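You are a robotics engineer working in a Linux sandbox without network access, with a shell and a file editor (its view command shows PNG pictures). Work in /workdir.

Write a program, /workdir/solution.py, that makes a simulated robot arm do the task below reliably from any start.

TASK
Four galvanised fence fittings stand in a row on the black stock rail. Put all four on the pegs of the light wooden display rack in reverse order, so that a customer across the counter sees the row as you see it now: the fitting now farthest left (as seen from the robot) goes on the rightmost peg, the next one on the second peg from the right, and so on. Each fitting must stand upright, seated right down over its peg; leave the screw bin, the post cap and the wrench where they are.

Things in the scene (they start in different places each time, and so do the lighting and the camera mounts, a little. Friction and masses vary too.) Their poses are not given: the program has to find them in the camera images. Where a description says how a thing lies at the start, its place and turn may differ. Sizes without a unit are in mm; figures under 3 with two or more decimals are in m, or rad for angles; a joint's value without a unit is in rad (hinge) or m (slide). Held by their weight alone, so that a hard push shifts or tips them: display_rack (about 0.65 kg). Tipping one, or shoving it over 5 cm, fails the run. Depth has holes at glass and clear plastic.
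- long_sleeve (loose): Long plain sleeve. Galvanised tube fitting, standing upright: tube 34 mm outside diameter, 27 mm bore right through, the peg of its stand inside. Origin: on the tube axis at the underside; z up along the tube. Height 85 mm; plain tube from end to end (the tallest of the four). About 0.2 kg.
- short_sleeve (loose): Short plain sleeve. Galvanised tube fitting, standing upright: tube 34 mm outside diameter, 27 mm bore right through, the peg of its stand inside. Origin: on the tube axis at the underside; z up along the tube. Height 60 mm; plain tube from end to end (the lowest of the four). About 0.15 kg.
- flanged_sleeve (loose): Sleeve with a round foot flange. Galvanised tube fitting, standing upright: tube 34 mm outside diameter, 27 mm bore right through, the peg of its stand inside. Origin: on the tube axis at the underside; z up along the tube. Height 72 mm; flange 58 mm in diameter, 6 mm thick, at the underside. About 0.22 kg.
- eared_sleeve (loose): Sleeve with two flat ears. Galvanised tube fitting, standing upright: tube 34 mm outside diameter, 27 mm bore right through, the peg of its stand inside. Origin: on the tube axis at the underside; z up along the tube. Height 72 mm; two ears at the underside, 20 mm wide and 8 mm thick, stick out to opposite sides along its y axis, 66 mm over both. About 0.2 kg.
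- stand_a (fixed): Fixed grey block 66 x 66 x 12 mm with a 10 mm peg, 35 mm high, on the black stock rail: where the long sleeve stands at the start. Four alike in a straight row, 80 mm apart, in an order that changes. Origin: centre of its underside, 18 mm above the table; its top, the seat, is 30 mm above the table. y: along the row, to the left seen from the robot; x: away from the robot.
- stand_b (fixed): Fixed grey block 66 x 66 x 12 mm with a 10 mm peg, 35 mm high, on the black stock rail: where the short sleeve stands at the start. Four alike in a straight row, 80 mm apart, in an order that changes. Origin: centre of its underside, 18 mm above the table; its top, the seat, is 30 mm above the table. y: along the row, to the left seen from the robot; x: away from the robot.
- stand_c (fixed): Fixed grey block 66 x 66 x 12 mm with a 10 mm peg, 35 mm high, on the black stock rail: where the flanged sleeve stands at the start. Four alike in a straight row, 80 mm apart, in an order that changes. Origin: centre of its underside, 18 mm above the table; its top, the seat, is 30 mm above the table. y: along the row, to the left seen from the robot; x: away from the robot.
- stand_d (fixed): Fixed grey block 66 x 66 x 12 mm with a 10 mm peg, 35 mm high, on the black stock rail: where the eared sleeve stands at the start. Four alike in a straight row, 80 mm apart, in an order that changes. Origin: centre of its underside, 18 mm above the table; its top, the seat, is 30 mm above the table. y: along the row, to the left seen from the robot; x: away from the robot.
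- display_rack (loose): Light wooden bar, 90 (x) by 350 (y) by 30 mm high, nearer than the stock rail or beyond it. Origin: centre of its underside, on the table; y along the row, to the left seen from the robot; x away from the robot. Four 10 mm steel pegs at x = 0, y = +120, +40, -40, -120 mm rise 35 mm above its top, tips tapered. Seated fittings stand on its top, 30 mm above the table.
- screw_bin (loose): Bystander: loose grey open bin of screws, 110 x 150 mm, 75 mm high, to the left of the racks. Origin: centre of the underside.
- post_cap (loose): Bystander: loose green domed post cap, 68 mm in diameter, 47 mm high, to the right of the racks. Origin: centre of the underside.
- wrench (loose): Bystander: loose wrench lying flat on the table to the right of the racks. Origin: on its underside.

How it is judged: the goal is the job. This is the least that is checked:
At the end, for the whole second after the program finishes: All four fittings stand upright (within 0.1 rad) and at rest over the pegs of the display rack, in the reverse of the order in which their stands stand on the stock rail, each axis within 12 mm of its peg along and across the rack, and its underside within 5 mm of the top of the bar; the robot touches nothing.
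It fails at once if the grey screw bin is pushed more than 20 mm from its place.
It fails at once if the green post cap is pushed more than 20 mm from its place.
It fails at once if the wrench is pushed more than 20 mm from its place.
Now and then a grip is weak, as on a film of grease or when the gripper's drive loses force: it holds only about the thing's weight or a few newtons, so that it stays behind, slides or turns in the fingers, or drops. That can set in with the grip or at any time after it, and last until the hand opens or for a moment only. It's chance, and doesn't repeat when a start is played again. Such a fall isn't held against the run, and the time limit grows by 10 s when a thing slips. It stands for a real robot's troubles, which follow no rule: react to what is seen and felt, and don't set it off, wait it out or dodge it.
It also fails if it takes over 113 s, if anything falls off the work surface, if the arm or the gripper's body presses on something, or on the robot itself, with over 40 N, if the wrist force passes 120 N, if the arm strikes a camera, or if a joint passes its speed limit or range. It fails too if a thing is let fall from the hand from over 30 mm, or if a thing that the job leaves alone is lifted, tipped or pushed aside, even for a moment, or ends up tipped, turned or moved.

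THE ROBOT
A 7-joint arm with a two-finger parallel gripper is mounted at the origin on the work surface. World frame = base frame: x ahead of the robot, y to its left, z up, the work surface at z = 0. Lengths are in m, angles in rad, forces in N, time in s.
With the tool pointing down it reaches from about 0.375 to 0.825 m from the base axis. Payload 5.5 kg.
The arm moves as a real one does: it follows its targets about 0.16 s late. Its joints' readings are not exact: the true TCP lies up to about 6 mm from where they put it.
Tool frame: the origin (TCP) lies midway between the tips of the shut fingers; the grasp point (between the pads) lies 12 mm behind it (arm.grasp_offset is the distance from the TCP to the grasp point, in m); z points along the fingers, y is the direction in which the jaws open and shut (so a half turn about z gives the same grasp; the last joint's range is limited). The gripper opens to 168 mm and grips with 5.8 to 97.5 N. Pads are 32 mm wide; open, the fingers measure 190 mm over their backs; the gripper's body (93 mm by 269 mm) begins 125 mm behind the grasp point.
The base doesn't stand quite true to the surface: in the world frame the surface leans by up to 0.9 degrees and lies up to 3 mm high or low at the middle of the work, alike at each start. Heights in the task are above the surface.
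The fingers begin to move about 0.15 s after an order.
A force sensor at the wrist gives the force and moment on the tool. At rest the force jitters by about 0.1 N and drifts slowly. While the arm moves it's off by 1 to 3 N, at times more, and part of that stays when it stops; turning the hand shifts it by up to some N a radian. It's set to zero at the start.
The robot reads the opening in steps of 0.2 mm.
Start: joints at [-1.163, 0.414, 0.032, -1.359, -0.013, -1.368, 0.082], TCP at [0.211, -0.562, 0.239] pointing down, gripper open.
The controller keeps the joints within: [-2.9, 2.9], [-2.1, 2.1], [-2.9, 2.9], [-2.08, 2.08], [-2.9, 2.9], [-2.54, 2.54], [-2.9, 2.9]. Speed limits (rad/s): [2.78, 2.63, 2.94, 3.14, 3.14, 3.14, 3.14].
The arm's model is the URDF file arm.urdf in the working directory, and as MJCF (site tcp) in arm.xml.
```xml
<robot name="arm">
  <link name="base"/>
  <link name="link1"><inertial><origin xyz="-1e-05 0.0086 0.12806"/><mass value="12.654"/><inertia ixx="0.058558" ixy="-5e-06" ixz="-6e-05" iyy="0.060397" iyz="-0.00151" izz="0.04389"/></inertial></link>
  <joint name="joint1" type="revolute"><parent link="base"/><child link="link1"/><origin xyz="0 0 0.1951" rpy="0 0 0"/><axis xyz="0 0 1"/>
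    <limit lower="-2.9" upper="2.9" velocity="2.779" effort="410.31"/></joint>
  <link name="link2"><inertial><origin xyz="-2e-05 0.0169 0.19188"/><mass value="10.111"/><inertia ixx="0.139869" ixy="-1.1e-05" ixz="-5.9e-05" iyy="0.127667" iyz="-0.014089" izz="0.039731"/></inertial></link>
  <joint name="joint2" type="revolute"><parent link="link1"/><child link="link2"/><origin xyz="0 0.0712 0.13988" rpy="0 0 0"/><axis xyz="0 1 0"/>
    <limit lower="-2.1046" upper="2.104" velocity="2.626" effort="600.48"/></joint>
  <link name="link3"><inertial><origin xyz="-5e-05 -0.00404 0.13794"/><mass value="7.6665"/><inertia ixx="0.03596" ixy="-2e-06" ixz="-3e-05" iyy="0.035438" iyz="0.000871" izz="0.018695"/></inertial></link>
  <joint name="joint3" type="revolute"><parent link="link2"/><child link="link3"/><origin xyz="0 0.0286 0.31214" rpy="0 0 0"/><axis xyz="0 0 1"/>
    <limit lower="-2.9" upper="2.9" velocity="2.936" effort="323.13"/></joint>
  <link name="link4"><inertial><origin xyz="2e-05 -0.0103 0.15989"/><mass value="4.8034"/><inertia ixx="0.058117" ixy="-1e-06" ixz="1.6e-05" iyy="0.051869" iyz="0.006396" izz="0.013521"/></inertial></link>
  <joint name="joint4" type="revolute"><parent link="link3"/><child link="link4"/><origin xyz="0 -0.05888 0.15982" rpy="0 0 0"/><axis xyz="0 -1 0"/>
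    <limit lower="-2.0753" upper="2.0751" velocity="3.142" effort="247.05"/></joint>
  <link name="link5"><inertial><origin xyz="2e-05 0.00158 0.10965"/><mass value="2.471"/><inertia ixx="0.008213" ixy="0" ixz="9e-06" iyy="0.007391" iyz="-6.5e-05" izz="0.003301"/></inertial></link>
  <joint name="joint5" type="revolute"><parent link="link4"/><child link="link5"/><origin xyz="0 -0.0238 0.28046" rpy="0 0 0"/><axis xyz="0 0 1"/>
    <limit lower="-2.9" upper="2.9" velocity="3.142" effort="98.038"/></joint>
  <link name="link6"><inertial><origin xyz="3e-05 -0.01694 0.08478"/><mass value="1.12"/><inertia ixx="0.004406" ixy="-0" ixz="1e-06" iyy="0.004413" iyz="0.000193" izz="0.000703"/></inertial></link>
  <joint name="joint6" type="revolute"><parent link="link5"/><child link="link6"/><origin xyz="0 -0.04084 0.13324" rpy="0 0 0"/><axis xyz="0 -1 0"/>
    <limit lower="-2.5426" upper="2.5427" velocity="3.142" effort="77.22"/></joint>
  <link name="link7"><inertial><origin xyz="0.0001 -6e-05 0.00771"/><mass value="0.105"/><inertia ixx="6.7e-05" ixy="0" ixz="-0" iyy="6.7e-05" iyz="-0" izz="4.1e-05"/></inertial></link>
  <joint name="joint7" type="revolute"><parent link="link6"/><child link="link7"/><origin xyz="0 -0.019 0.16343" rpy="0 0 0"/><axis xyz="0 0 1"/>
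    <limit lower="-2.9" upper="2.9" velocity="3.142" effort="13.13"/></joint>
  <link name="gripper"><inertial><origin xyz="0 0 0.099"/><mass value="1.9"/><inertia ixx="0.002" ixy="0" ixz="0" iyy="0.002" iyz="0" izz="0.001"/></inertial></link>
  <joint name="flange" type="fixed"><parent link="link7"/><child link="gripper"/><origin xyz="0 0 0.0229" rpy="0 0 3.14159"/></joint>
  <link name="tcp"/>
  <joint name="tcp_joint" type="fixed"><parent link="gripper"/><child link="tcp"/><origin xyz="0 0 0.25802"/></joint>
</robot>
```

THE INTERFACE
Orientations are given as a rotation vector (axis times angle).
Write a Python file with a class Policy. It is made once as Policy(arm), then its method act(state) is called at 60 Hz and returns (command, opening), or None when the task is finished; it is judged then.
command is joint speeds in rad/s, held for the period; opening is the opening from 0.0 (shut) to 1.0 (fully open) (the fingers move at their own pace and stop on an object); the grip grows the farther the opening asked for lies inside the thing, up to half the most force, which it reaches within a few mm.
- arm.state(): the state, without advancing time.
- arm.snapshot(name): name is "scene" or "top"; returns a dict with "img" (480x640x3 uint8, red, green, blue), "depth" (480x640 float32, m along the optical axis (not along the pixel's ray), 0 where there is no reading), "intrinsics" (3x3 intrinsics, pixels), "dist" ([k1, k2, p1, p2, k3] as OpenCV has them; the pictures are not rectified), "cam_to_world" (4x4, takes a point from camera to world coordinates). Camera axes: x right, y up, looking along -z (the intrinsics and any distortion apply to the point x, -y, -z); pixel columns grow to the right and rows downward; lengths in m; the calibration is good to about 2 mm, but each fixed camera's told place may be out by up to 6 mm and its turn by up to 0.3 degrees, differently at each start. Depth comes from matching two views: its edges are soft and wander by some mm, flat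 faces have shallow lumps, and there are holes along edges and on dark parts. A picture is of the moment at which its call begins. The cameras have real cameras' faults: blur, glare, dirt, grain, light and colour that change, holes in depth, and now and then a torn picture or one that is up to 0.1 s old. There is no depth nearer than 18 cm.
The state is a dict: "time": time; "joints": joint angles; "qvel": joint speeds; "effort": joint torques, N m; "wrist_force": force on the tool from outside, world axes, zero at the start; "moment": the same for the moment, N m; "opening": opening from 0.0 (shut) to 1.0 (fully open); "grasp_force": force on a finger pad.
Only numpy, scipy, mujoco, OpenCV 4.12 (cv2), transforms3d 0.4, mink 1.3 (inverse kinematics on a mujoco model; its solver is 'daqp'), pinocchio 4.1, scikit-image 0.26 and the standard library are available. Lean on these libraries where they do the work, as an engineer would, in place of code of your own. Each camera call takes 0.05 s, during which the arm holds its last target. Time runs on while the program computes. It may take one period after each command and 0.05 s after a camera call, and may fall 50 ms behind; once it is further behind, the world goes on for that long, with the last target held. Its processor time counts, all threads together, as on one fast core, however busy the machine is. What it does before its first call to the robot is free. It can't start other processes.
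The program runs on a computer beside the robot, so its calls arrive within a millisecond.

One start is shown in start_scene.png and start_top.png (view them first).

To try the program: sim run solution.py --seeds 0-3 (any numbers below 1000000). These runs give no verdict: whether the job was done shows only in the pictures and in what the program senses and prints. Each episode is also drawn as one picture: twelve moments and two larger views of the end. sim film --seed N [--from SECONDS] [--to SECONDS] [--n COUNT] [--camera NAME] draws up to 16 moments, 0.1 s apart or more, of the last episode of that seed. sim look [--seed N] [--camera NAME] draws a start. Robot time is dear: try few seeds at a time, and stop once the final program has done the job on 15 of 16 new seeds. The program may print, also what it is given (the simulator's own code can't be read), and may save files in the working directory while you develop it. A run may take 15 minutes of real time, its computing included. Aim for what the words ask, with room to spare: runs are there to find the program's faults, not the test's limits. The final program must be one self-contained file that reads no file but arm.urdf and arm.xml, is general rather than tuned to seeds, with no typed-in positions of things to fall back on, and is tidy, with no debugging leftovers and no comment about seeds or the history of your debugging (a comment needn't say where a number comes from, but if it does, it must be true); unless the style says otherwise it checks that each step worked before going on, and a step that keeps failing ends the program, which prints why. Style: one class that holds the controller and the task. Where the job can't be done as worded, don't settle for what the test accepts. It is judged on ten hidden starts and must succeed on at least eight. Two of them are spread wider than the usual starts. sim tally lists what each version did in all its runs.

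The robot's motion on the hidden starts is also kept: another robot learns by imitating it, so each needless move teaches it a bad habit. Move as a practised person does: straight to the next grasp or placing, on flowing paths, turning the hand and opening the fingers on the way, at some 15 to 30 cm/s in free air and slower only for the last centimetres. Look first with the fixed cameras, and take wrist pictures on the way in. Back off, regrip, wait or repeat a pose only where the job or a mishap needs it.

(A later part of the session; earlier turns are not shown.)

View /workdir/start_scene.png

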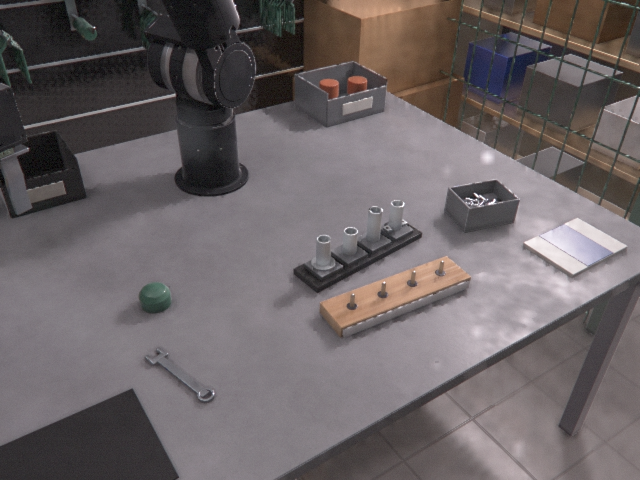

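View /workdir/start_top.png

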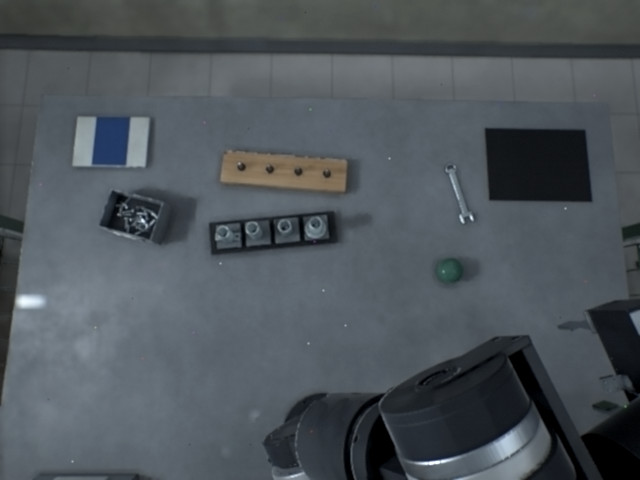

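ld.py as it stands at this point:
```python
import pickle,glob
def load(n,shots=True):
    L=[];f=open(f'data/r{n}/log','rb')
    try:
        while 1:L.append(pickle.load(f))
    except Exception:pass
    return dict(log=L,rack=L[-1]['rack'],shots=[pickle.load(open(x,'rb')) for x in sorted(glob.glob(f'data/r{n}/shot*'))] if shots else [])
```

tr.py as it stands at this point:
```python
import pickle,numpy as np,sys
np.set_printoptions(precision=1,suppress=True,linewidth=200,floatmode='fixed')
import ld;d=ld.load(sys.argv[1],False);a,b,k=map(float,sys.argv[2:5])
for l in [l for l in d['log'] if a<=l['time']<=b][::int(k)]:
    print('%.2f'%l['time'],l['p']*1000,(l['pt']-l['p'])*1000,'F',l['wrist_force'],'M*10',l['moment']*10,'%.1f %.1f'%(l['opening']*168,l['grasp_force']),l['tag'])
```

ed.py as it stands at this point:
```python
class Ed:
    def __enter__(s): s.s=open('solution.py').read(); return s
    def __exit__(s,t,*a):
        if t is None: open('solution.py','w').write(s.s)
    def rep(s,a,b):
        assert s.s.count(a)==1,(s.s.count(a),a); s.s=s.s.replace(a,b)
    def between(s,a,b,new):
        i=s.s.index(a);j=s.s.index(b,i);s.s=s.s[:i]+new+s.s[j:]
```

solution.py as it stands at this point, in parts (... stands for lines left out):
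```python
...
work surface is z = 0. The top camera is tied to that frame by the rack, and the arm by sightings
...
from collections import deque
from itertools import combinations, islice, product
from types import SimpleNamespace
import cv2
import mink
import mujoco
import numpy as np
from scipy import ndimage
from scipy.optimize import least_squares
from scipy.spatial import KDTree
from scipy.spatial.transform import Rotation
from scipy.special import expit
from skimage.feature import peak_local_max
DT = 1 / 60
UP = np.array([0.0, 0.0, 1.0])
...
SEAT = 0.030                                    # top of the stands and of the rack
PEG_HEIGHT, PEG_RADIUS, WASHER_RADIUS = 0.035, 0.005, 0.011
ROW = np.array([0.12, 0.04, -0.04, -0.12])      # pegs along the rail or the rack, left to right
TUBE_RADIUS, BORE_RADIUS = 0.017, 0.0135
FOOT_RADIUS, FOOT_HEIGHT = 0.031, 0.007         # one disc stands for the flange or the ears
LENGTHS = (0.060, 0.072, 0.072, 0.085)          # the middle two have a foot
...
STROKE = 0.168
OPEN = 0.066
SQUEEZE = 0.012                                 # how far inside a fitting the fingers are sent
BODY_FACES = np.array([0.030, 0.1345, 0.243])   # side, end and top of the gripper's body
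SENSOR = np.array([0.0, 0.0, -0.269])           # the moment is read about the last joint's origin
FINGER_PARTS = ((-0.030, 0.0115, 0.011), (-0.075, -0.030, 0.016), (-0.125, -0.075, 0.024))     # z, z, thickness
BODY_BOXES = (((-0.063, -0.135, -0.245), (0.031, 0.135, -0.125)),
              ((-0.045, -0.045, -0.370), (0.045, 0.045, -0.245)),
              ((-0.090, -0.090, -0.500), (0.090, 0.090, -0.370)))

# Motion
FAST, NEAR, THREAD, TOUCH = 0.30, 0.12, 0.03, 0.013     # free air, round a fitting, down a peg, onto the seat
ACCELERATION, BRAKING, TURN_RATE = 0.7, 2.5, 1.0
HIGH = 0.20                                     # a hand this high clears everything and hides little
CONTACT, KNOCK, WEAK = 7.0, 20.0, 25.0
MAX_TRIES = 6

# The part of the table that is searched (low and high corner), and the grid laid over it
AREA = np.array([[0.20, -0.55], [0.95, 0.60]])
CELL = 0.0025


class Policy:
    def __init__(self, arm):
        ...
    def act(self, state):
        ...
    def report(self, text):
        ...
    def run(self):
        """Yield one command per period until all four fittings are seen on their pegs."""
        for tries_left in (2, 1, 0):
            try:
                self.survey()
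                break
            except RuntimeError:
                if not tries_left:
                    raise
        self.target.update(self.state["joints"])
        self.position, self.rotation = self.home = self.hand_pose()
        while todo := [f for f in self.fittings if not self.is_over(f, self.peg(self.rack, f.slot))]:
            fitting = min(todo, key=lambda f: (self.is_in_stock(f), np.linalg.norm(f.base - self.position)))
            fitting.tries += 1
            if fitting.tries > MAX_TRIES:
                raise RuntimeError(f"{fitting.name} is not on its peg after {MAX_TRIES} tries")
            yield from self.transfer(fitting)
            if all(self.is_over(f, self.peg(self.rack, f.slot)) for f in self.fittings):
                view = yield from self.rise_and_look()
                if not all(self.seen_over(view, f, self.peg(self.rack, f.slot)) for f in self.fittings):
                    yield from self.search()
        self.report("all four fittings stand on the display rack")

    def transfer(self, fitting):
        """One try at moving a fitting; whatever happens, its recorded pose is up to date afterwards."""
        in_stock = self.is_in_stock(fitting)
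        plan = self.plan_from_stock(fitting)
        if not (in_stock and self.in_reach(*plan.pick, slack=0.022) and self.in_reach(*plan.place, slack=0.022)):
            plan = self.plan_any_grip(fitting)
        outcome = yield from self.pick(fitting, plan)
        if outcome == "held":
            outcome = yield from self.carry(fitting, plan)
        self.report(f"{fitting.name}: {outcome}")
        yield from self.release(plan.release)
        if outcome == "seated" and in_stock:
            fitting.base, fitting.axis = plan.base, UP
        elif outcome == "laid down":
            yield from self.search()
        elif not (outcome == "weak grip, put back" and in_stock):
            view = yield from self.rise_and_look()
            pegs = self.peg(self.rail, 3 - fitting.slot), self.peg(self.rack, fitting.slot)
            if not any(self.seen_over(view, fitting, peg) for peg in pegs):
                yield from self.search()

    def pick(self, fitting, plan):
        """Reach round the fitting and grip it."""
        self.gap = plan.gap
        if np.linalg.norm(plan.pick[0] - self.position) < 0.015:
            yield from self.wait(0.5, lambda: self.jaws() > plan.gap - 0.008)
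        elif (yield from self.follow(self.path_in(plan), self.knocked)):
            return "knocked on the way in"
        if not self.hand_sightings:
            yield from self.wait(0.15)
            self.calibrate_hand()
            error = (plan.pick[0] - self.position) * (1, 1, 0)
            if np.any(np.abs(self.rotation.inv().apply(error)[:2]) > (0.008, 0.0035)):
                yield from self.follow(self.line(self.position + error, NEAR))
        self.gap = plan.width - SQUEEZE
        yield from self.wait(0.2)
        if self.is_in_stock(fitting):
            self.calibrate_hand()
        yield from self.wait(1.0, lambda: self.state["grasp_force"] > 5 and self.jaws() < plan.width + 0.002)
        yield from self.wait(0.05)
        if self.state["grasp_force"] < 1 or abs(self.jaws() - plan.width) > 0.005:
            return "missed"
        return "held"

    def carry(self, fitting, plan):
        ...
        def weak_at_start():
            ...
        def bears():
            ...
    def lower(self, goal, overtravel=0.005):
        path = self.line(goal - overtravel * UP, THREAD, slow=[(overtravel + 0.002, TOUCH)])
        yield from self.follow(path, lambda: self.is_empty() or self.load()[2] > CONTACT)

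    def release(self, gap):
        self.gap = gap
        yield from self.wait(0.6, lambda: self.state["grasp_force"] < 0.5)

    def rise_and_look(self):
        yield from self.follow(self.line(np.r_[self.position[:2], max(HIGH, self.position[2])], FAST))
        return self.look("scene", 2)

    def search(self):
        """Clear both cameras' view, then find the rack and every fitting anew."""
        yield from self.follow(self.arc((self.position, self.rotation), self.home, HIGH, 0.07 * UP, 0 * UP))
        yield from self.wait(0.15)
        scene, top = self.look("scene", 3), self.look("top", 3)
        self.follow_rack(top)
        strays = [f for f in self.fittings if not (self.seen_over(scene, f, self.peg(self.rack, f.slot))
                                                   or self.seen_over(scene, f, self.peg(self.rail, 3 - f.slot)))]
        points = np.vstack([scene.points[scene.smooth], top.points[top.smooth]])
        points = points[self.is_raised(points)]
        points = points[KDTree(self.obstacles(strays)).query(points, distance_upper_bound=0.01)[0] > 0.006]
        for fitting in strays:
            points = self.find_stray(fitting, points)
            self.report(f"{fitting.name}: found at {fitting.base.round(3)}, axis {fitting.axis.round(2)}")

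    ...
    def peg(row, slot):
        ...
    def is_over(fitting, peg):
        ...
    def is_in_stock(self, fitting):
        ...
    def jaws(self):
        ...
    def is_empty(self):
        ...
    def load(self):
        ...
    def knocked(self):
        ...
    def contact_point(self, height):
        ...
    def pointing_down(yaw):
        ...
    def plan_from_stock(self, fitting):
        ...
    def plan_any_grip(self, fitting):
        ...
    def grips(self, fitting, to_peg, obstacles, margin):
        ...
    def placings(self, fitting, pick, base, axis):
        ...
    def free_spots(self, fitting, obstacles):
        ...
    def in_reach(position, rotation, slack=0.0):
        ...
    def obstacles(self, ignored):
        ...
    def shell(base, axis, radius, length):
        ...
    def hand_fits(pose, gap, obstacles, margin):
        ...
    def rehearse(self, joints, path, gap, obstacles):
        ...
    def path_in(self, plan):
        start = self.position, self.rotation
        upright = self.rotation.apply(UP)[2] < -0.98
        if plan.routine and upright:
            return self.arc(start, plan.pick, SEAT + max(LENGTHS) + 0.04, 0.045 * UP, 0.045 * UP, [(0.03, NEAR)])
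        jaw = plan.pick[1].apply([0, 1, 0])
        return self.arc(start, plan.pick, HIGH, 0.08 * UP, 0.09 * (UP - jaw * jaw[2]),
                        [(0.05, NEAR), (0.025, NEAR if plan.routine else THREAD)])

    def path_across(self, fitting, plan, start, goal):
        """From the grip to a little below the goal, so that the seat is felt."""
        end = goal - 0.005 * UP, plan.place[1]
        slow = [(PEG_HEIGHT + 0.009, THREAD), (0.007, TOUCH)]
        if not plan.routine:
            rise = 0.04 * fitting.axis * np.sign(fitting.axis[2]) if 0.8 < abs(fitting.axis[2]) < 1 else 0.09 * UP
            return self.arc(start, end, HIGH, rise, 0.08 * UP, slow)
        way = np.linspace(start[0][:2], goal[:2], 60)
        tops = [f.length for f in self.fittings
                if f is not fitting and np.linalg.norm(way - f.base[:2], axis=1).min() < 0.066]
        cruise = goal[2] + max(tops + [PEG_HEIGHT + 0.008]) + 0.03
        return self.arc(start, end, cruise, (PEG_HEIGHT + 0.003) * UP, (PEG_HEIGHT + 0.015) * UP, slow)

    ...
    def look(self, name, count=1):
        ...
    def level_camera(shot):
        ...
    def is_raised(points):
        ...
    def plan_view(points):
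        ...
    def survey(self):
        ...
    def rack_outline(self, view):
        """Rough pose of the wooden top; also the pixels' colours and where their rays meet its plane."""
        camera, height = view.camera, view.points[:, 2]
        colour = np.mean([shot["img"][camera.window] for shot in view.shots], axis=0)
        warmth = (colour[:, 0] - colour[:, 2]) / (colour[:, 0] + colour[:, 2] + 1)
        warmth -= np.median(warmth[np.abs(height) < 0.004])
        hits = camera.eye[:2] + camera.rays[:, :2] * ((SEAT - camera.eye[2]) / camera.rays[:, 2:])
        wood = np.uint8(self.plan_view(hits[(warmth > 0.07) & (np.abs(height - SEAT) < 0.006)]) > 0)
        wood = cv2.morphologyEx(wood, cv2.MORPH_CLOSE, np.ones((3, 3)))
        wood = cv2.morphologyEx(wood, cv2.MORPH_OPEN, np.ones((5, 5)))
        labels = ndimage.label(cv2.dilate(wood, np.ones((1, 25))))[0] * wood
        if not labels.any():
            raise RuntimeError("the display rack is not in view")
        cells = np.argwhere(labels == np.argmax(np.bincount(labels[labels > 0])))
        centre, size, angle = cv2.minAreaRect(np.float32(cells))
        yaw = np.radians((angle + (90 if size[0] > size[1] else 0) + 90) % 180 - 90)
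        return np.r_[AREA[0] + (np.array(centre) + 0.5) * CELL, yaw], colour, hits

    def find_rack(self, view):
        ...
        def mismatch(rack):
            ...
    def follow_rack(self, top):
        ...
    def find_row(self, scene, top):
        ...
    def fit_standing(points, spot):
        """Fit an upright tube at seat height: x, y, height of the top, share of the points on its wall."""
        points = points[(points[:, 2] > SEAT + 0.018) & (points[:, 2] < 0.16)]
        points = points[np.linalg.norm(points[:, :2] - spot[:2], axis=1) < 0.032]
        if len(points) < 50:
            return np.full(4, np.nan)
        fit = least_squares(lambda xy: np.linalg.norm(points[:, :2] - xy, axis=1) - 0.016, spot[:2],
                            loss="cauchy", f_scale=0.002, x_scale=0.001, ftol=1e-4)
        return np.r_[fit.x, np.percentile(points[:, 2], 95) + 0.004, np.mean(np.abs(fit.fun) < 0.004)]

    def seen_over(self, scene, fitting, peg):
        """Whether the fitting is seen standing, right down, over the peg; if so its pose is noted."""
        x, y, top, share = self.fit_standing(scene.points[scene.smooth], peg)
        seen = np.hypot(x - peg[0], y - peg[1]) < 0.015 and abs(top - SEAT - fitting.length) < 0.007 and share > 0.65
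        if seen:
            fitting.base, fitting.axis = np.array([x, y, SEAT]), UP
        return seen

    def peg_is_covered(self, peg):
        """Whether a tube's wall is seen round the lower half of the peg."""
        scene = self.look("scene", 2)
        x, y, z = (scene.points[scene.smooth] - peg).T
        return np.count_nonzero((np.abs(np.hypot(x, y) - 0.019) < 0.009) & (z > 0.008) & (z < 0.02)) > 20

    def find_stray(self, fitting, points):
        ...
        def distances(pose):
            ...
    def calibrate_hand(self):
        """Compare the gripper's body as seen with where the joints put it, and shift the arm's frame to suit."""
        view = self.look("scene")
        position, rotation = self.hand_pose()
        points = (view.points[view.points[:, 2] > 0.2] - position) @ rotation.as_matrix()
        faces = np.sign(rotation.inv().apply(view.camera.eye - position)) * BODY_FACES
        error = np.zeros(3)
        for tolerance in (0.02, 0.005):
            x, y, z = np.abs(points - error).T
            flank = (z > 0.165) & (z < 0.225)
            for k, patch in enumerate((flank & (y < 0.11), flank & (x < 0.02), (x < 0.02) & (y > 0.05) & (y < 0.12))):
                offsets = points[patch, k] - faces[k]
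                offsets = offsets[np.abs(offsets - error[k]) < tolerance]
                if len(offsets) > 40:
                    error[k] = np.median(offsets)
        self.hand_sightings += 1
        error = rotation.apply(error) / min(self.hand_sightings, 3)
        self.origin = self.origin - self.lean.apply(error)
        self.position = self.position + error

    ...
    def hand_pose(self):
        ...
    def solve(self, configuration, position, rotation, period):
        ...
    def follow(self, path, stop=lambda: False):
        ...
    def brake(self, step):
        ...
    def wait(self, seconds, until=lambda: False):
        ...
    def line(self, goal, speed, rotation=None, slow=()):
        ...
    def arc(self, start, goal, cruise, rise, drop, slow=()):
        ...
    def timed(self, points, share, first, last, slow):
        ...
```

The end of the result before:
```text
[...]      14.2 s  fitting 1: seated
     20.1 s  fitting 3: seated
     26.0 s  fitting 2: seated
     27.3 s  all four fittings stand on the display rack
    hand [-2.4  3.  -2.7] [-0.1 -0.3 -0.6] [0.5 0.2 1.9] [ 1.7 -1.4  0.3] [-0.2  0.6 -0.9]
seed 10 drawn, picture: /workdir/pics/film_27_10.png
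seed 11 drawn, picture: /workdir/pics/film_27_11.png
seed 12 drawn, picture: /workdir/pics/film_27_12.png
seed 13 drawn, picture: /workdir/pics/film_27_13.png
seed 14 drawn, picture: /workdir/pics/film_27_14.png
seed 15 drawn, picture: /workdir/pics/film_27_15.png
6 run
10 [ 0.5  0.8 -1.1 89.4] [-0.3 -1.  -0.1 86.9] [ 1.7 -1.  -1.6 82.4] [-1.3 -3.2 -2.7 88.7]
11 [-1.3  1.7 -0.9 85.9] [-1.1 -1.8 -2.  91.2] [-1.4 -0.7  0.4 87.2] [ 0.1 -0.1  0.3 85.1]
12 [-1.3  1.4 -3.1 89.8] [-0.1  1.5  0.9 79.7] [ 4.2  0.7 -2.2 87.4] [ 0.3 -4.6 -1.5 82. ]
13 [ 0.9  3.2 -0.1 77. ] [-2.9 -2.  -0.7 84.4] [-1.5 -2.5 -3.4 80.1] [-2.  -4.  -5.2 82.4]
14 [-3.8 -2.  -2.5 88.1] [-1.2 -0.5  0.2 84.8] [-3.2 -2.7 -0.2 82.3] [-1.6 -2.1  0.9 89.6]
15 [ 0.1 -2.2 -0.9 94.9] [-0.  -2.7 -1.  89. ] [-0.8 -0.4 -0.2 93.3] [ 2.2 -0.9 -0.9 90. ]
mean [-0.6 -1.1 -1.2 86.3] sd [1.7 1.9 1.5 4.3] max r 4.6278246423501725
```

```bash
cd /workdir; cat > mq.py <<'E'
import ld,sys,numpy as np,cv2,itertools
np.set_printoptions(precision=1,suppress=True,linewidth=200)
ims=[]
for n in sys.argv[1:]:
    L=ld.load(n,False)['log'];t=np.array([l['time'] for l in L]);p=np.array([l['p'] for l in L]);F=np.array([l['wrist_force'] for l in L]);f=np.linalg.norm(F,axis=1)
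    pk=[i for i in range(len(f)) if f[i]>14 and f[i]==f[max(0,i-30):i+30].max()]
    print(n,[(round(t[i],1),int(f[i]),(L[i]['tag'].split('/')+[''])[1]) for i in pk])
    v=np.linalg.norm(np.gradient(p,t,axis=0),axis=1)
    im=np.full((300,1900,3),255,np.uint8)
    for s in range(32):cv2.line(im,(s*60,0),(s*60,300),(230,230,230))
    for y,c in((v*800,(200,0,0)),(p[:,2]*1100,(0,150,0)),(f*4,(0,0,220)),(np.array([l['opening'] for l in L])*168,(0,0,0))):
        cv2.polylines(im,[np.c_[t*60,295-y].astype(np.int32)],False,c,1,cv2.LINE_AA)
    ims.append(im)
cv2.imwrite('/tmp/a.png',np.vstack(ims[:4]))
E
python mq.py 10 11 12 13 14 15; python tr.py 13 13.9 14.7 2
```

View /tmp/a.png

```text
10 [(np.float64(3.9), 17, 'carry'), (np.float64(7.7), 29, 'release'), (np.float64(10.3), 18, 'carry'), (np.float64(13.6), 29, 'release'), (np.float64(16.5), 16, 'carry'), (np.float64(19.5), 27, 'release'), (np.float64(22.2), 17, 'carry'), (np.float64(25.1), 28, 'release')]
11 [(np.float64(8.0), 25, 'release'), (np.float64(10.8), 16, 'carry'), (np.float64(14.1), 24, 'release'), (np.float64(21.2), 30, 'release'), (np.float64(24.0), 15, 'carry'), (np.float64(26.8), 23, 'release')]
12 [(np.float64(8.2), 41, 'release'), (np.float64(20.5), 45, 'release'), (np.float64(26.4), 46, 'release')]
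13 [(np.float64(14.5), 59, 'release'), (np.float64(21.7), 49, 'release'), (np.float64(27.7), 45, 'release')]
14 [(np.float64(8.6), 39, 'release'), (np.float64(15.0), 36, 'release'), (np.float64(20.9), 40, 'release'), (np.float64(26.8), 42, 'release')]
15 [(np.float64(3.9), 14, 'carry'), (np.float64(14.2), 28, 'release'), (np.float64(17.2), 16, 'carry'), (np.float64(20.1), 25, 'release'), (np.float64(22.9), 17, 'carry'), (np.float64(26.0), 25, 'release')]
13.91 [414.0  34.0  93.0] [-0.7 -0.1 -5.4] F [ 0.3  0.8 -1.9] M*10 [ 0.0  0.1 -0.1] 34.0 48.7 transfer/carry/follow
13.94 [414.3  34.1  92.0] [-0.9 -0.2 -5.4] F [ 0.6  1.1 -1.9] M*10 [ 0.7 -0.2 -0.1] 34.0 48.7 transfer/carry/follow
13.97 [414.6  33.9  91.0] [-1.2  0.0 -5.3] F [ 0.7  1.3 -1.9] M*10 [ 0.9 -0.4 -0.1] 34.0 48.7 transfer/carry/follow
14.01 [414.7  33.5  90.1] [-1.4  0.4 -5.2] F [ 0.9  0.9 -1.7] M*10 [ 0.1 -0.6 -0.2] 34.0 48.7 transfer/carry/follow
14.04 [414.7  33.3  89.1] [-1.4  0.6 -4.9] F [ 1.0  0.9 -1.9] M*10 [ 0.4 -0.5 -0.1] 34.0 48.7 transfer/carry/follow
14.07 [414.6  33.1  88.1] [-1.2  0.8 -4.5] F [ 0.6  1.1 -1.6] M*10 [ 0.3 -0.1 -0.1] 34.0 48.7 transfer/carry/follow
14.11 [414.4  32.9  87.1] [-1.0  1.0 -4.0] F [ 0.7  0.7 -2.0] M*10 [ 0.1 -0.1 -0.2] 34.0 48.7 transfer/carry/follow
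14.14 [414.1  32.8  86.1] [-0.8  1.1 -3.5] F [ 0.5  0.6 -2.5] M*10 [-0.1 -0.0 -0.2] 34.0 48.7 transfer/carry/follow
14.18 [413.9  32.8  85.3] [-0.6  1.1 -3.1] F [ 0.6  0.8 -2.2] M*10 [ 0.1 -0.0 -0.4] 34.0 48.7 transfer/carry/follow
14.21 [413.8  32.9  84.6] [-0.4  1.0 -2.8] F [ 0.6  0.9 -2.5] M*10 [ 0.1 -0.0 -0.2] 34.0 48.7 transfer/carry/follow
14.24 [413.7  33.2  83.9] [-0.4  0.8 -2.6] F [ 0.7  0.7 -2.7] M*10 [ 0.3 -0.2 -0.1] 34.0 48.7 transfer/carry/follow
14.28 [413.7  33.4  83.4] [-0.3  0.5 -2.5] F [ 0.6  1.0 -2.2] M*10 [ 0.4 -0.0 -0.2] 34.0 48.7 transfer/carry/follow
14.31 [413.7  33.7  82.9] [-0.4  0.2 -2.4] F [ 0.4  0.8 -2.5] M*10 [ 0.4 -0.2 -0.2] 34.0 48.7 transfer/carry/follow
14.34 [413.8  33.9  82.5] [-0.4 -0.0 -2.4] F [ 0.8  1.2 -2.2] M*10 [ 0.5 -0.3 -0.0] 34.0 48.7 transfer/carry/follow
14.38 [413.8  34.1  82.1] [-0.5 -0.1 -2.5] F [ 1.1  1.2 -2.2] M*10 [ 0.5 -0.3 -0.2] 34.0 48.7 transfer/carry/follow
14.41 [413.9  34.1  81.7] [-0.5 -0.2 -2.5] F [ 0.9  1.4 -2.2] M*10 [ 0.4 -0.2 -0.1] 34.0 48.7 transfer/carry/follow
14.44 [413.9  34.1  81.3] [-0.6 -0.2 -2.6] F [ 0.8  1.2 -2.2] M*10 [ 0.2 -0.2 -0.1] 34.0 48.7 transfer/carry/follow
14.47 [414.0  34.1  81.0] [-0.6 -0.2 -2.6] F [ 0.9  1.0 -2.4] M*10 [ 0.4 -0.2 -0.2] 34.0 48.7 transfer/carry/follow
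14.51 [414.0  34.0  80.7] [-0.0  0.1  0.1] F [-1.3  3.6 31.3] M*10 [ 6.5  6.5 -0.3] 34.0 48.7 transfer/release/wait/follow
14.54 [413.9  33.9  80.5] [0.0 0.2 0.3] F [-1.1  7.2 58.7] M*10 [16.2  7.2 -0.3] 34.0 48.7 transfer/release/wait/follow
14.57 [413.9  33.9  80.5] [0.0 0.2 0.3] F [-1.0  7.2 49.9] M*10 [16.9  7.0 -0.1] 34.0 48.7 transfer/release/wait/follow
14.61 [413.9  33.9  80.6] [0.0 0.2 0.2] F [-1.8  5.8 41.2] M*10 [13.7  8.7 -0.3] 34.0 48.7 transfer/release/wait/follow
14.64 [413.9  33.9  80.6] [0.0 0.1 0.2] F [-1.6  5.7 41.0] M*10 [12.5  8.5 -0.2] 34.0 48.7 transfer/release/wait/follow
14.68 [413.7  33.9  80.4] [0.2 0.2 0.4] F [-1.9  0.6 -3.2] M*10 [-0.4  3.1 -0.3] 36.4 0.0 transfer/pick/follow
```

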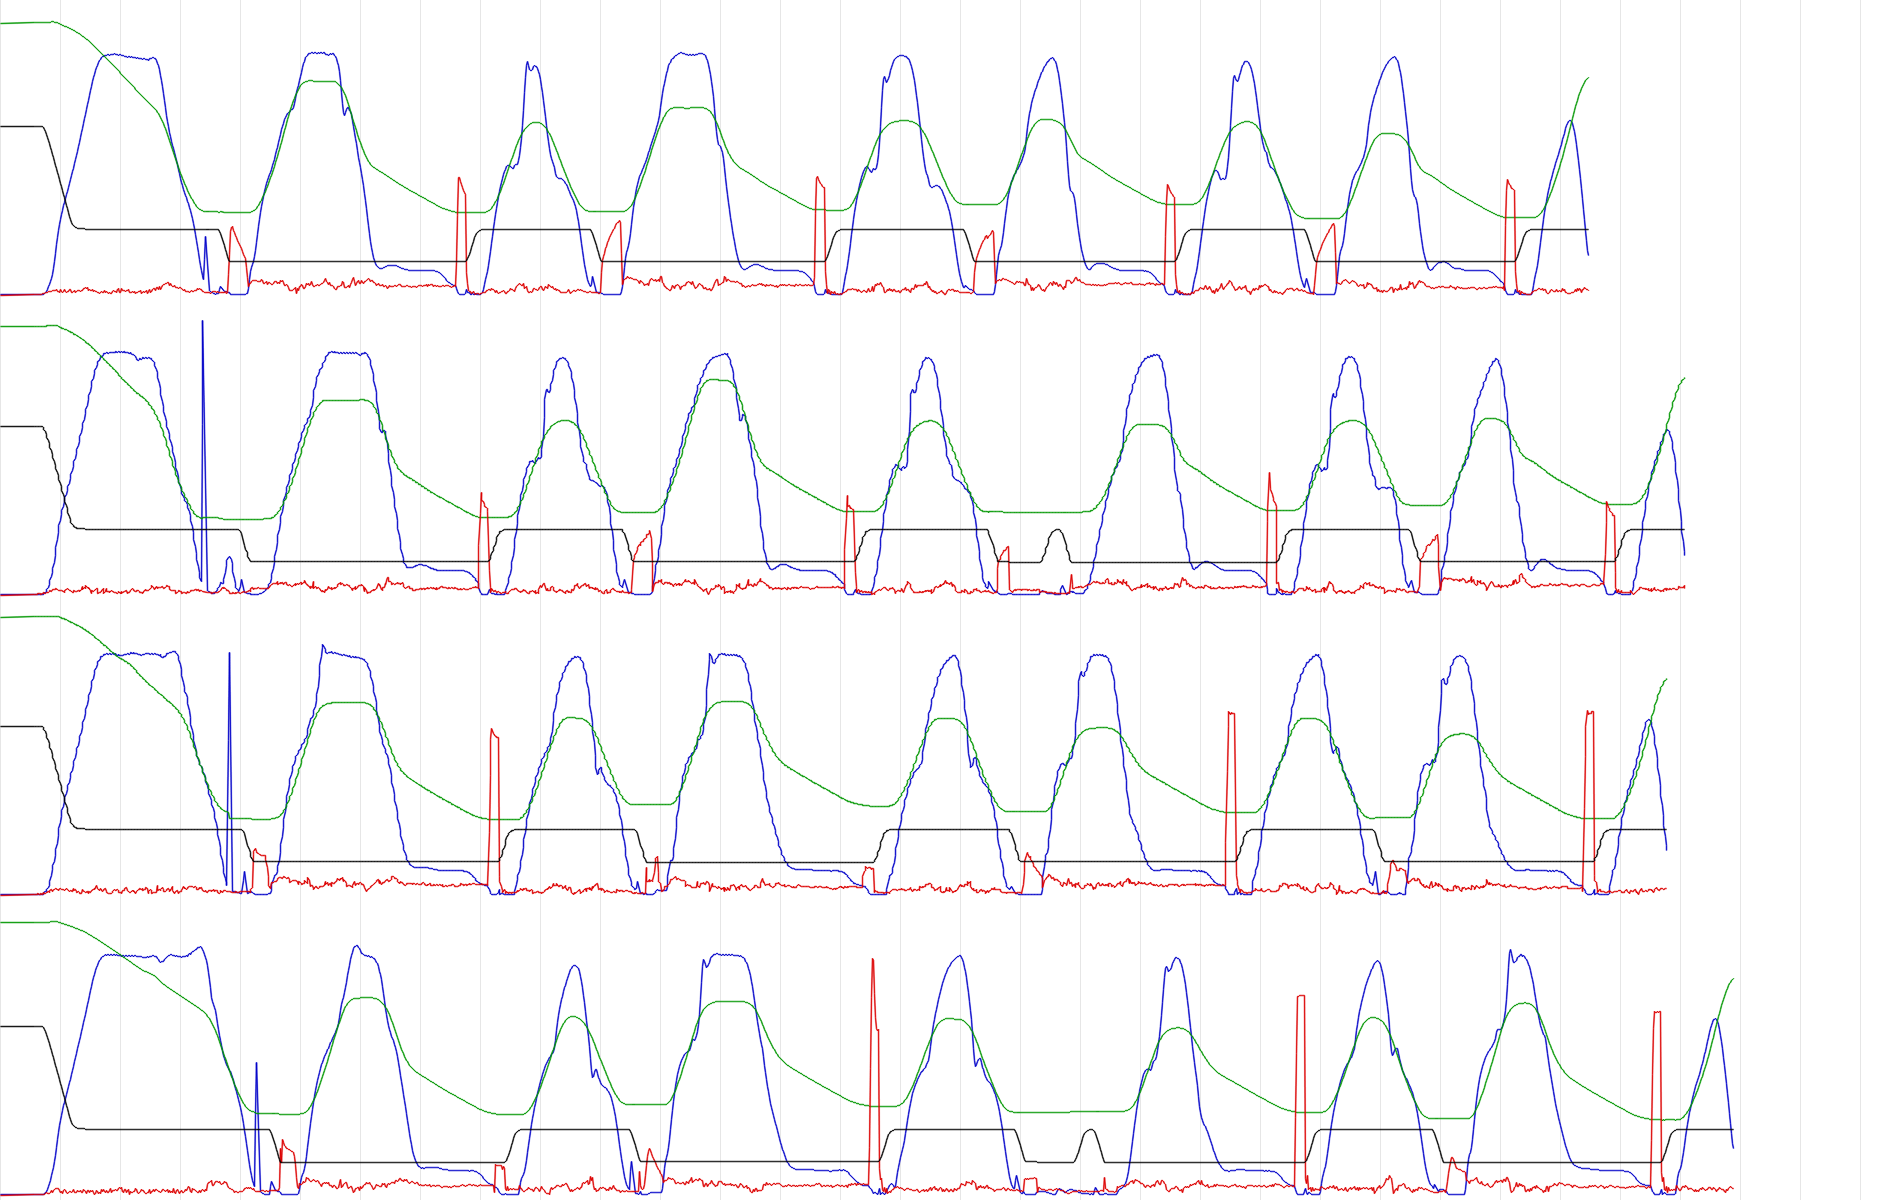

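```bash
cd /workdir; python - <<'E'
from ed import Ed
with Ed() as e:
    e.between("FAST, NEAR, THREAD","ACCELERATION, BR",'''FAST, NEAR = 0.30, 0.12                         # speeds in free air and round a fitting
THREAD, TOUCH = 0.058, 0.022                    # down a peg and onto the seat, per metre from the robot's base
''')
    e.rep('''        path = self.line(goal - overtravel * UP, THREAD, slow=[(overtravel + 0.002, TOUCH)])
''','''        thread, touch = self.contact_speeds(goal)
        path = self.line(goal - overtravel * UP, thread, slow=[(overtravel + 0.002, touch)])
''')
    e.rep("NEAR if plan.routine else THREAD)","NEAR if plan.routine else self.contact_speeds(plan.pick[0])[0])")
    e.rep('''        slow = [(PEG_HEIGHT + 0.009, THREAD), (0.007, TOUCH)]
''','''        thread, touch = self.contact_speeds(goal)
        slow = [(PEG_HEIGHT + 0.008, thread), (0.007, touch)]
''')
    e.rep('''        cruise = goal[2] + max(tops + [PEG_HEIGHT + 0.008]) + 0.03
        return self.arc(start, end, cruise, (PEG_HEIGHT + 0.003) * UP, (PEG_HEIGHT + 0.015) * UP, slow)
''','''        cruise = goal[2] + max(tops + [PEG_HEIGHT + 0.02]) + SLIDE
        return self.arc(start, end, cruise, (PEG_HEIGHT + 0.003) * UP, (PEG_HEIGHT + SLIDE) * UP, slow)

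    @staticmethod
    def contact_speeds(position):
        """Speeds at which a contact is harmless: the arm is stiffer the nearer it works to its base."""
        return np.hypot(*position[:2]) * np.array([THREAD, TOUCH])
''')
    e.rep("CONTACT, KNOCK, WEAK = 7.0, 20.0, 25.0\n",'''SLIDE = 0.03                                    # room for a fitting that has slid down in the fingers
CONTACT, KNOCK = 7.0, 20.0                      # wrist forces of an expected and an unexpected touch
WEAK = 25.0                                     # about half the pad force of a sound grip
''')
    e.rep('colour = np.mean([shot["img"]','colour = np.median([shot["img"]')
    e.rep("95) + 0.004,","95) + 0.005,")
    e.rep("fitting.length) < 0.007 and share > 0.65","fitting.length) < 0.008 and share > 0.65")
    e.rep('''        view = self.look("scene")
''','''        view = self.look("scene", 1 if self.hand_sightings else 3)
''')
    e.rep("for tolerance in (0.02, 0.005):","for tolerance in (0.008 if self.hand_sightings > 1 else 0.02, 0.005):")
    e.rep('''            yield from self.wait(0.15)
            self.calibrate_hand()''','''            yield from self.wait(0.12)
            self.calibrate_hand()''')
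    e.rep('''                view = yield from self.rise_and_look()
                if not all(self.seen_over(view, f, self.peg(self.rack, f.slot)) for f in self.fittings):
                    yield from self.search()
''','''                yield from self.verify(self.fittings)
''')
    e.rep('''            view = yield from self.rise_and_look()
            pegs = self.peg(self.rail, 3 - fitting.slot), self.peg(self.rack, fitting.slot)
            if not any(self.seen_over(view, fitting, peg) for peg in pegs):
                yield from self.search()
''','''            yield from self.verify([fitting])
''')
    e.between("    def rise_and_look","    def search",'''    def verify(self, fittings):
        """Lift the hand clear and see that each fitting stands on one of its two pegs; if not, search."""
        if self.position[2] < HIGH - 0.01:
            yield from self.follow(self.line(np.r_[self.position[:2], HIGH], FAST))
        for count in (2, 3):
            scene = self.look("scene", count)
            if all(self.seen_on_a_peg(scene, fitting) for fitting in fittings):
                return
        yield from self.search()

''')
    e.between("        strays = [f for","        points = np.vstack([scene.points[scene.smooth], top.points[top","        strays = [f for f in self.fittings if not self.seen_on_a_peg(scene, f)]\n")
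    e.between("    def seen_over","    def peg_is_covered",'''    def seen_on_a_peg(self, scene, fitting):
        """Whether the fitting is seen seated on its peg of the rack or on its stand; if so its pose is noted."""
        for peg in (self.peg(self.rack, fitting.slot), self.peg(self.rail, 3 - fitting.slot)):
            x, y, top, share = self.fit_standing(scene.points[scene.smooth], peg)
            if np.hypot(x - peg[0], y - peg[1]) < 0.015 and abs(top - SEAT - fitting.length) < 0.008 and share > 0.65:
                fitting.base, fitting.axis = np.array([x, y, SEAT]), UP
                return True
        return False

''')
E
cat > t_survey.py <<'E'

_P0=Policy
class Policy(_P0):
    def find_rack(s,v):
        r=super().find_rack(v);s.ref=getattr(s,'ref',[])+[((r-s.rack_outline(v)[0])*1000).round()];s.rr=getattr(s,'rr',[])+[r];return r
    def find_row(s,a,b):
        super().find_row(a,b);np.set_printoptions(suppress=True,linewidth=250)
        A,B=(np.array([s.fit_standing(v.points,f.base) for f in s.fittings]) for v in(a,b))
        print('SV',s.rack.round(2),s.rail.round(2),'ref',*s.ref,'cam diff',((A-B)[:,:2].mean(0)*1000).round(1),'h',(((A+B)[:,2]/2-SEAT-[f.length for f in s.fittings])*1000).round(),'row',round(max(np.linalg.norm(f.base-s.peg(s.rail,3-f.slot)) for f in s.fittings)*1000,1),'r',[round(float(g([np.hypot(*s.peg(r,k)[:2]) for r in(s.rack,s.rail) for k in range(4)])),3) for g in(min,max)])
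    def run(s):
        s.survey();return;yield
E
rm -rf data/old* data/r5.pkl data/r1[0-5]; cat solution.py t_survey.py > survey_only.py; sim run survey_only.py --seeds 100-129 | grep -E "SV|giving|rror|stopped" | nl -v100
```

```text
   100	    SV [0.67 0.   0.16] [ 0.47  0.01 -0.21] ref [-2.  1. -0.] [ 0. -1.  6.] cam diff [-0.1  1.3] h [-3. -7. -3. -5.] row 3.7 r [0.457, 0.697]
   101	    SV [ 0.5  -0.06 -0.05] [ 0.68 -0.01  0.04] ref [-4.  1.  4.] [ 1. -1.  1.] cam diff [1.7 1. ] h [-2. -2. -3. -1.] row 2.6 r [0.507, 0.696]
   102	    SV [ 0.68 -0.11  0.02] [ 0.47 -0.09 -0.07] ref [-3.  1. -8.] [ 2. -2. -7.] cam diff [-0.1  0.6] h [-6. -2. -5. -2.] row 3.8 r [0.471, 0.716]
   103	    SV [ 0.41 -0.13  0.07] [ 0.62 -0.14  0.16] ref [-7.  4. -2.] [-1.  0. -9.] cam diff [ 0.5 -1.3] h [-3. -1. -1. -1.] row 3.5 r [0.405, 0.694]
   104	    SV [ 0.7  -0.03 -0.03] [ 0.52 -0.03 -0.17] ref [ -4.   4. -14.] [ 1. -2. 18.] cam diff [-0.2 -0.7] h [-2. -5. -3. -3.] row 2.0 r [0.519, 0.714]
   105	    SV [ 0.71 -0.1   0.01] [ 0.52 -0.03  0.01] ref [-3.  2. -4.] [ 1. -2. 12.] cam diff [-0.4 -0.6] h [-2. -4. -1. -2.] row 2.3 r [0.517, 0.743]
   106	    SV [ 0.42 -0.06 -0.12] [ 0.62 -0.05  0.01] ref [-7.  3. -5.] [-1.  1. 12.] cam diff [3.2 0.2] h [-0. -4. -2. -4.] row 3.0 r [0.428, 0.644]
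   107	    SV [ 0.71 -0.11  0.19] [ 0.52 -0.07  0.1 ] ref [-2.  1.  1.] [ 2. -0.  5.] cam diff [0.3 0.9] h [-4. -3. -2. -5.] row 4.8 r [0.507, 0.767]
   108	    SV [ 0.65 -0.09  0.16] [ 0.47 -0.03 -0.04] ref [-4.  4. -1.] [ 2. -2. 11.] cam diff [2.2 0.1] h [-4. -6. -4. -3.] row 3.3 r [0.475, 0.701]
   109	    SV [ 0.47 -0.07  0.  ] [ 0.66 -0.14 -0.06] ref [-5.  4.  0.] [ 1. -1.  3.] cam diff [ 0.5 -1.8] h [-3. -2. -1. -1.] row 4.7 r [0.467, 0.704]
   110	    SV [0.49 0.11 0.08] [ 0.66  0.15 -0.01] ref [-10.  12.  45.] [-0. -0.  1.] cam diff [ 0.7 -1.9] h [-2. -3. -4. -3.] row 4.5 r [0.5, 0.719]
   111	    SV [ 0.69 -0.1   0.18] [ 0.47 -0.09  0.07] ref [-5.  2. -6.] [ 0. -0. -7.] cam diff [-0.9 -1.5] h [-6. -2. -4. -3.] row 3.3 r [0.465, 0.742]
   112	    SV [ 0.7 -0.  -0.1] [ 0.51  0.03 -0.19] ref [-5.  2. -5.] [0. 0. 7.] cam diff [ 1.8 -0.4] h [-2. -4. -5. -3.] row 3.5 r [0.494, 0.724]
   113	    SV [ 0.65 -0.04 -0.13] [ 0.45 -0.12  0.04] ref [-4.  2. 11.] [ 2. -1.  1.] cam diff [ 1.9 -1.3] h [-5. -5. -4. -4.] row 5.1 r [0.442, 0.674]
   114	    SV [ 0.48 -0.03  0.01] [0.68 0.02 0.09] ref [-5.  1.  7.] [-0.  1. -2.] cam diff [ 2.1 -1.5] h [-3. -1. -1. -3.] row 3.9 r [0.483, 0.694]
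   115	    SV [ 0.46  0.1  -0.03] [0.64 0.06 0.13] ref [-4.  2. -7.] [-0. -2.  3.] cam diff [2.5 0.8] h [-2. -2. -3. -3.] row 4.4 r [0.461, 0.655]
   116	    SV [ 0.71 -0.03  0.02] [0.51 0.   0.21] ref [-4.  3.  4.] [ 1. -2. -3.] cam diff [ 1.4 -1.1] h [-6. -5. -5. -2.] row 3.5 r [0.496, 0.727]
   117	    SV [ 0.62 -0.05 -0.05] [ 0.43 -0.07 -0.07] ref [-4.  1. -3.] [ 1. -1. -5.] cam diff [ 1.2 -1.5] h [-6. -5. -3. -2.] row 3.7 r [0.433, 0.635]
   118	    SV [0.43 0.12 0.18] [ 0.61  0.03 -0.12] ref [-7.  4. 14.] [-1. -1.  1.] cam diff [0.6 0.8] h [-2. -3. -2. -3.] row 2.3 r [0.44, 0.642]
   119	    SV [ 0.62 -0.06 -0.19] [ 0.43  0.01 -0.14] ref [-2.  7.  1.] [ 2. -1.  2.] cam diff [ 2.  -0.3] h [-5. -7. -6. -5.] row 4.0 r [0.428, 0.649]
   120	    SV [ 0.7   0.04 -0.05] [ 0.51 -0.01  0.07] ref [-3.  5. -3.] [ 2. -1. -6.] cam diff [1.5 0.3] h [-4. -5. -4. -5.] row 4.2 r [0.506, 0.722]
   121	    SV [ 0.64  0.09 -0.05] [0.44 0.04 0.02] ref [-4.  4.  6.] [-0.  0. -3.] cam diff [1.5 0.1] h [-4. -4. -7. -4.] row 2.2 r [0.444, 0.677]
   122	    SV [ 0.67  0.08 -0.17] [ 0.48  0.04 -0.1 ] ref [-3.  3. -1.] [ 1. -1.  1.] cam diff [ 1.1 -0.1] h [-3. -5. -5. -3.] row 3.4 r [0.473, 0.72]
   123	    SV [ 0.44 -0.16 -0.09] [ 0.62 -0.08 -0.1 ] ref [-6.  3.  1.] [-2. -1.  1.] cam diff [ 1.2 -2.3] h [-3. -4. -3. -2.] row 2.7 r [0.448, 0.638]
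   124	    SV [0.46 0.12 0.03] [0.65 0.13 0.07] ref [-7.  3.  1.] [-0.  0.  6.] cam diff [-0.1 -0.1] h [-3. -4. -1. -2.] row 6.2 r [0.46, 0.687]
   125	    SV [0.66 0.07 0.15] [ 0.48  0.04 -0.14] ref [-4.  3.  3.] [1. 1. 3.] cam diff [-1.  -0.3] h [-4. -5. -3. -4.] row 3.5 r [0.474, 0.676]
   126	    SV [ 0.69 -0.03  0.18] [0.49 0.05 0.18] ref [-2.  2. -0.] [  2.  -1. -10.] cam diff [-1.2  2.2] h [-3. -6. -3. -4.] row 3.1 r [0.492, 0.724]
   127	    SV [0.61 0.11 0.12] [0.41 0.07 0.16] ref [-7.  5. -2.] [ -2.  -2. -10.] cam diff [-2.6 -1.7] h [-3. -6. -4. -4.] row 3.3 r [0.417, 0.636]
   128	    SV [0.47 0.04 0.14] [ 0.64  0.05 -0.03] ref [-3.  3. -3.] [ 0. -2. -8.] cam diff [-0.3 -2.2] h [-3. -2. -3. -1.] row 5.0 r [0.467, 0.67]
   129	    SV [ 0.41 -0.11 -0.05] [ 0.62 -0.05  0.14] ref [-5.  2.  2.] [0. 0. 6.] cam diff [ 1.5 -1.2] h [-2. -2. -4. -1.] row 5.1 r [0.421, 0.661]
```

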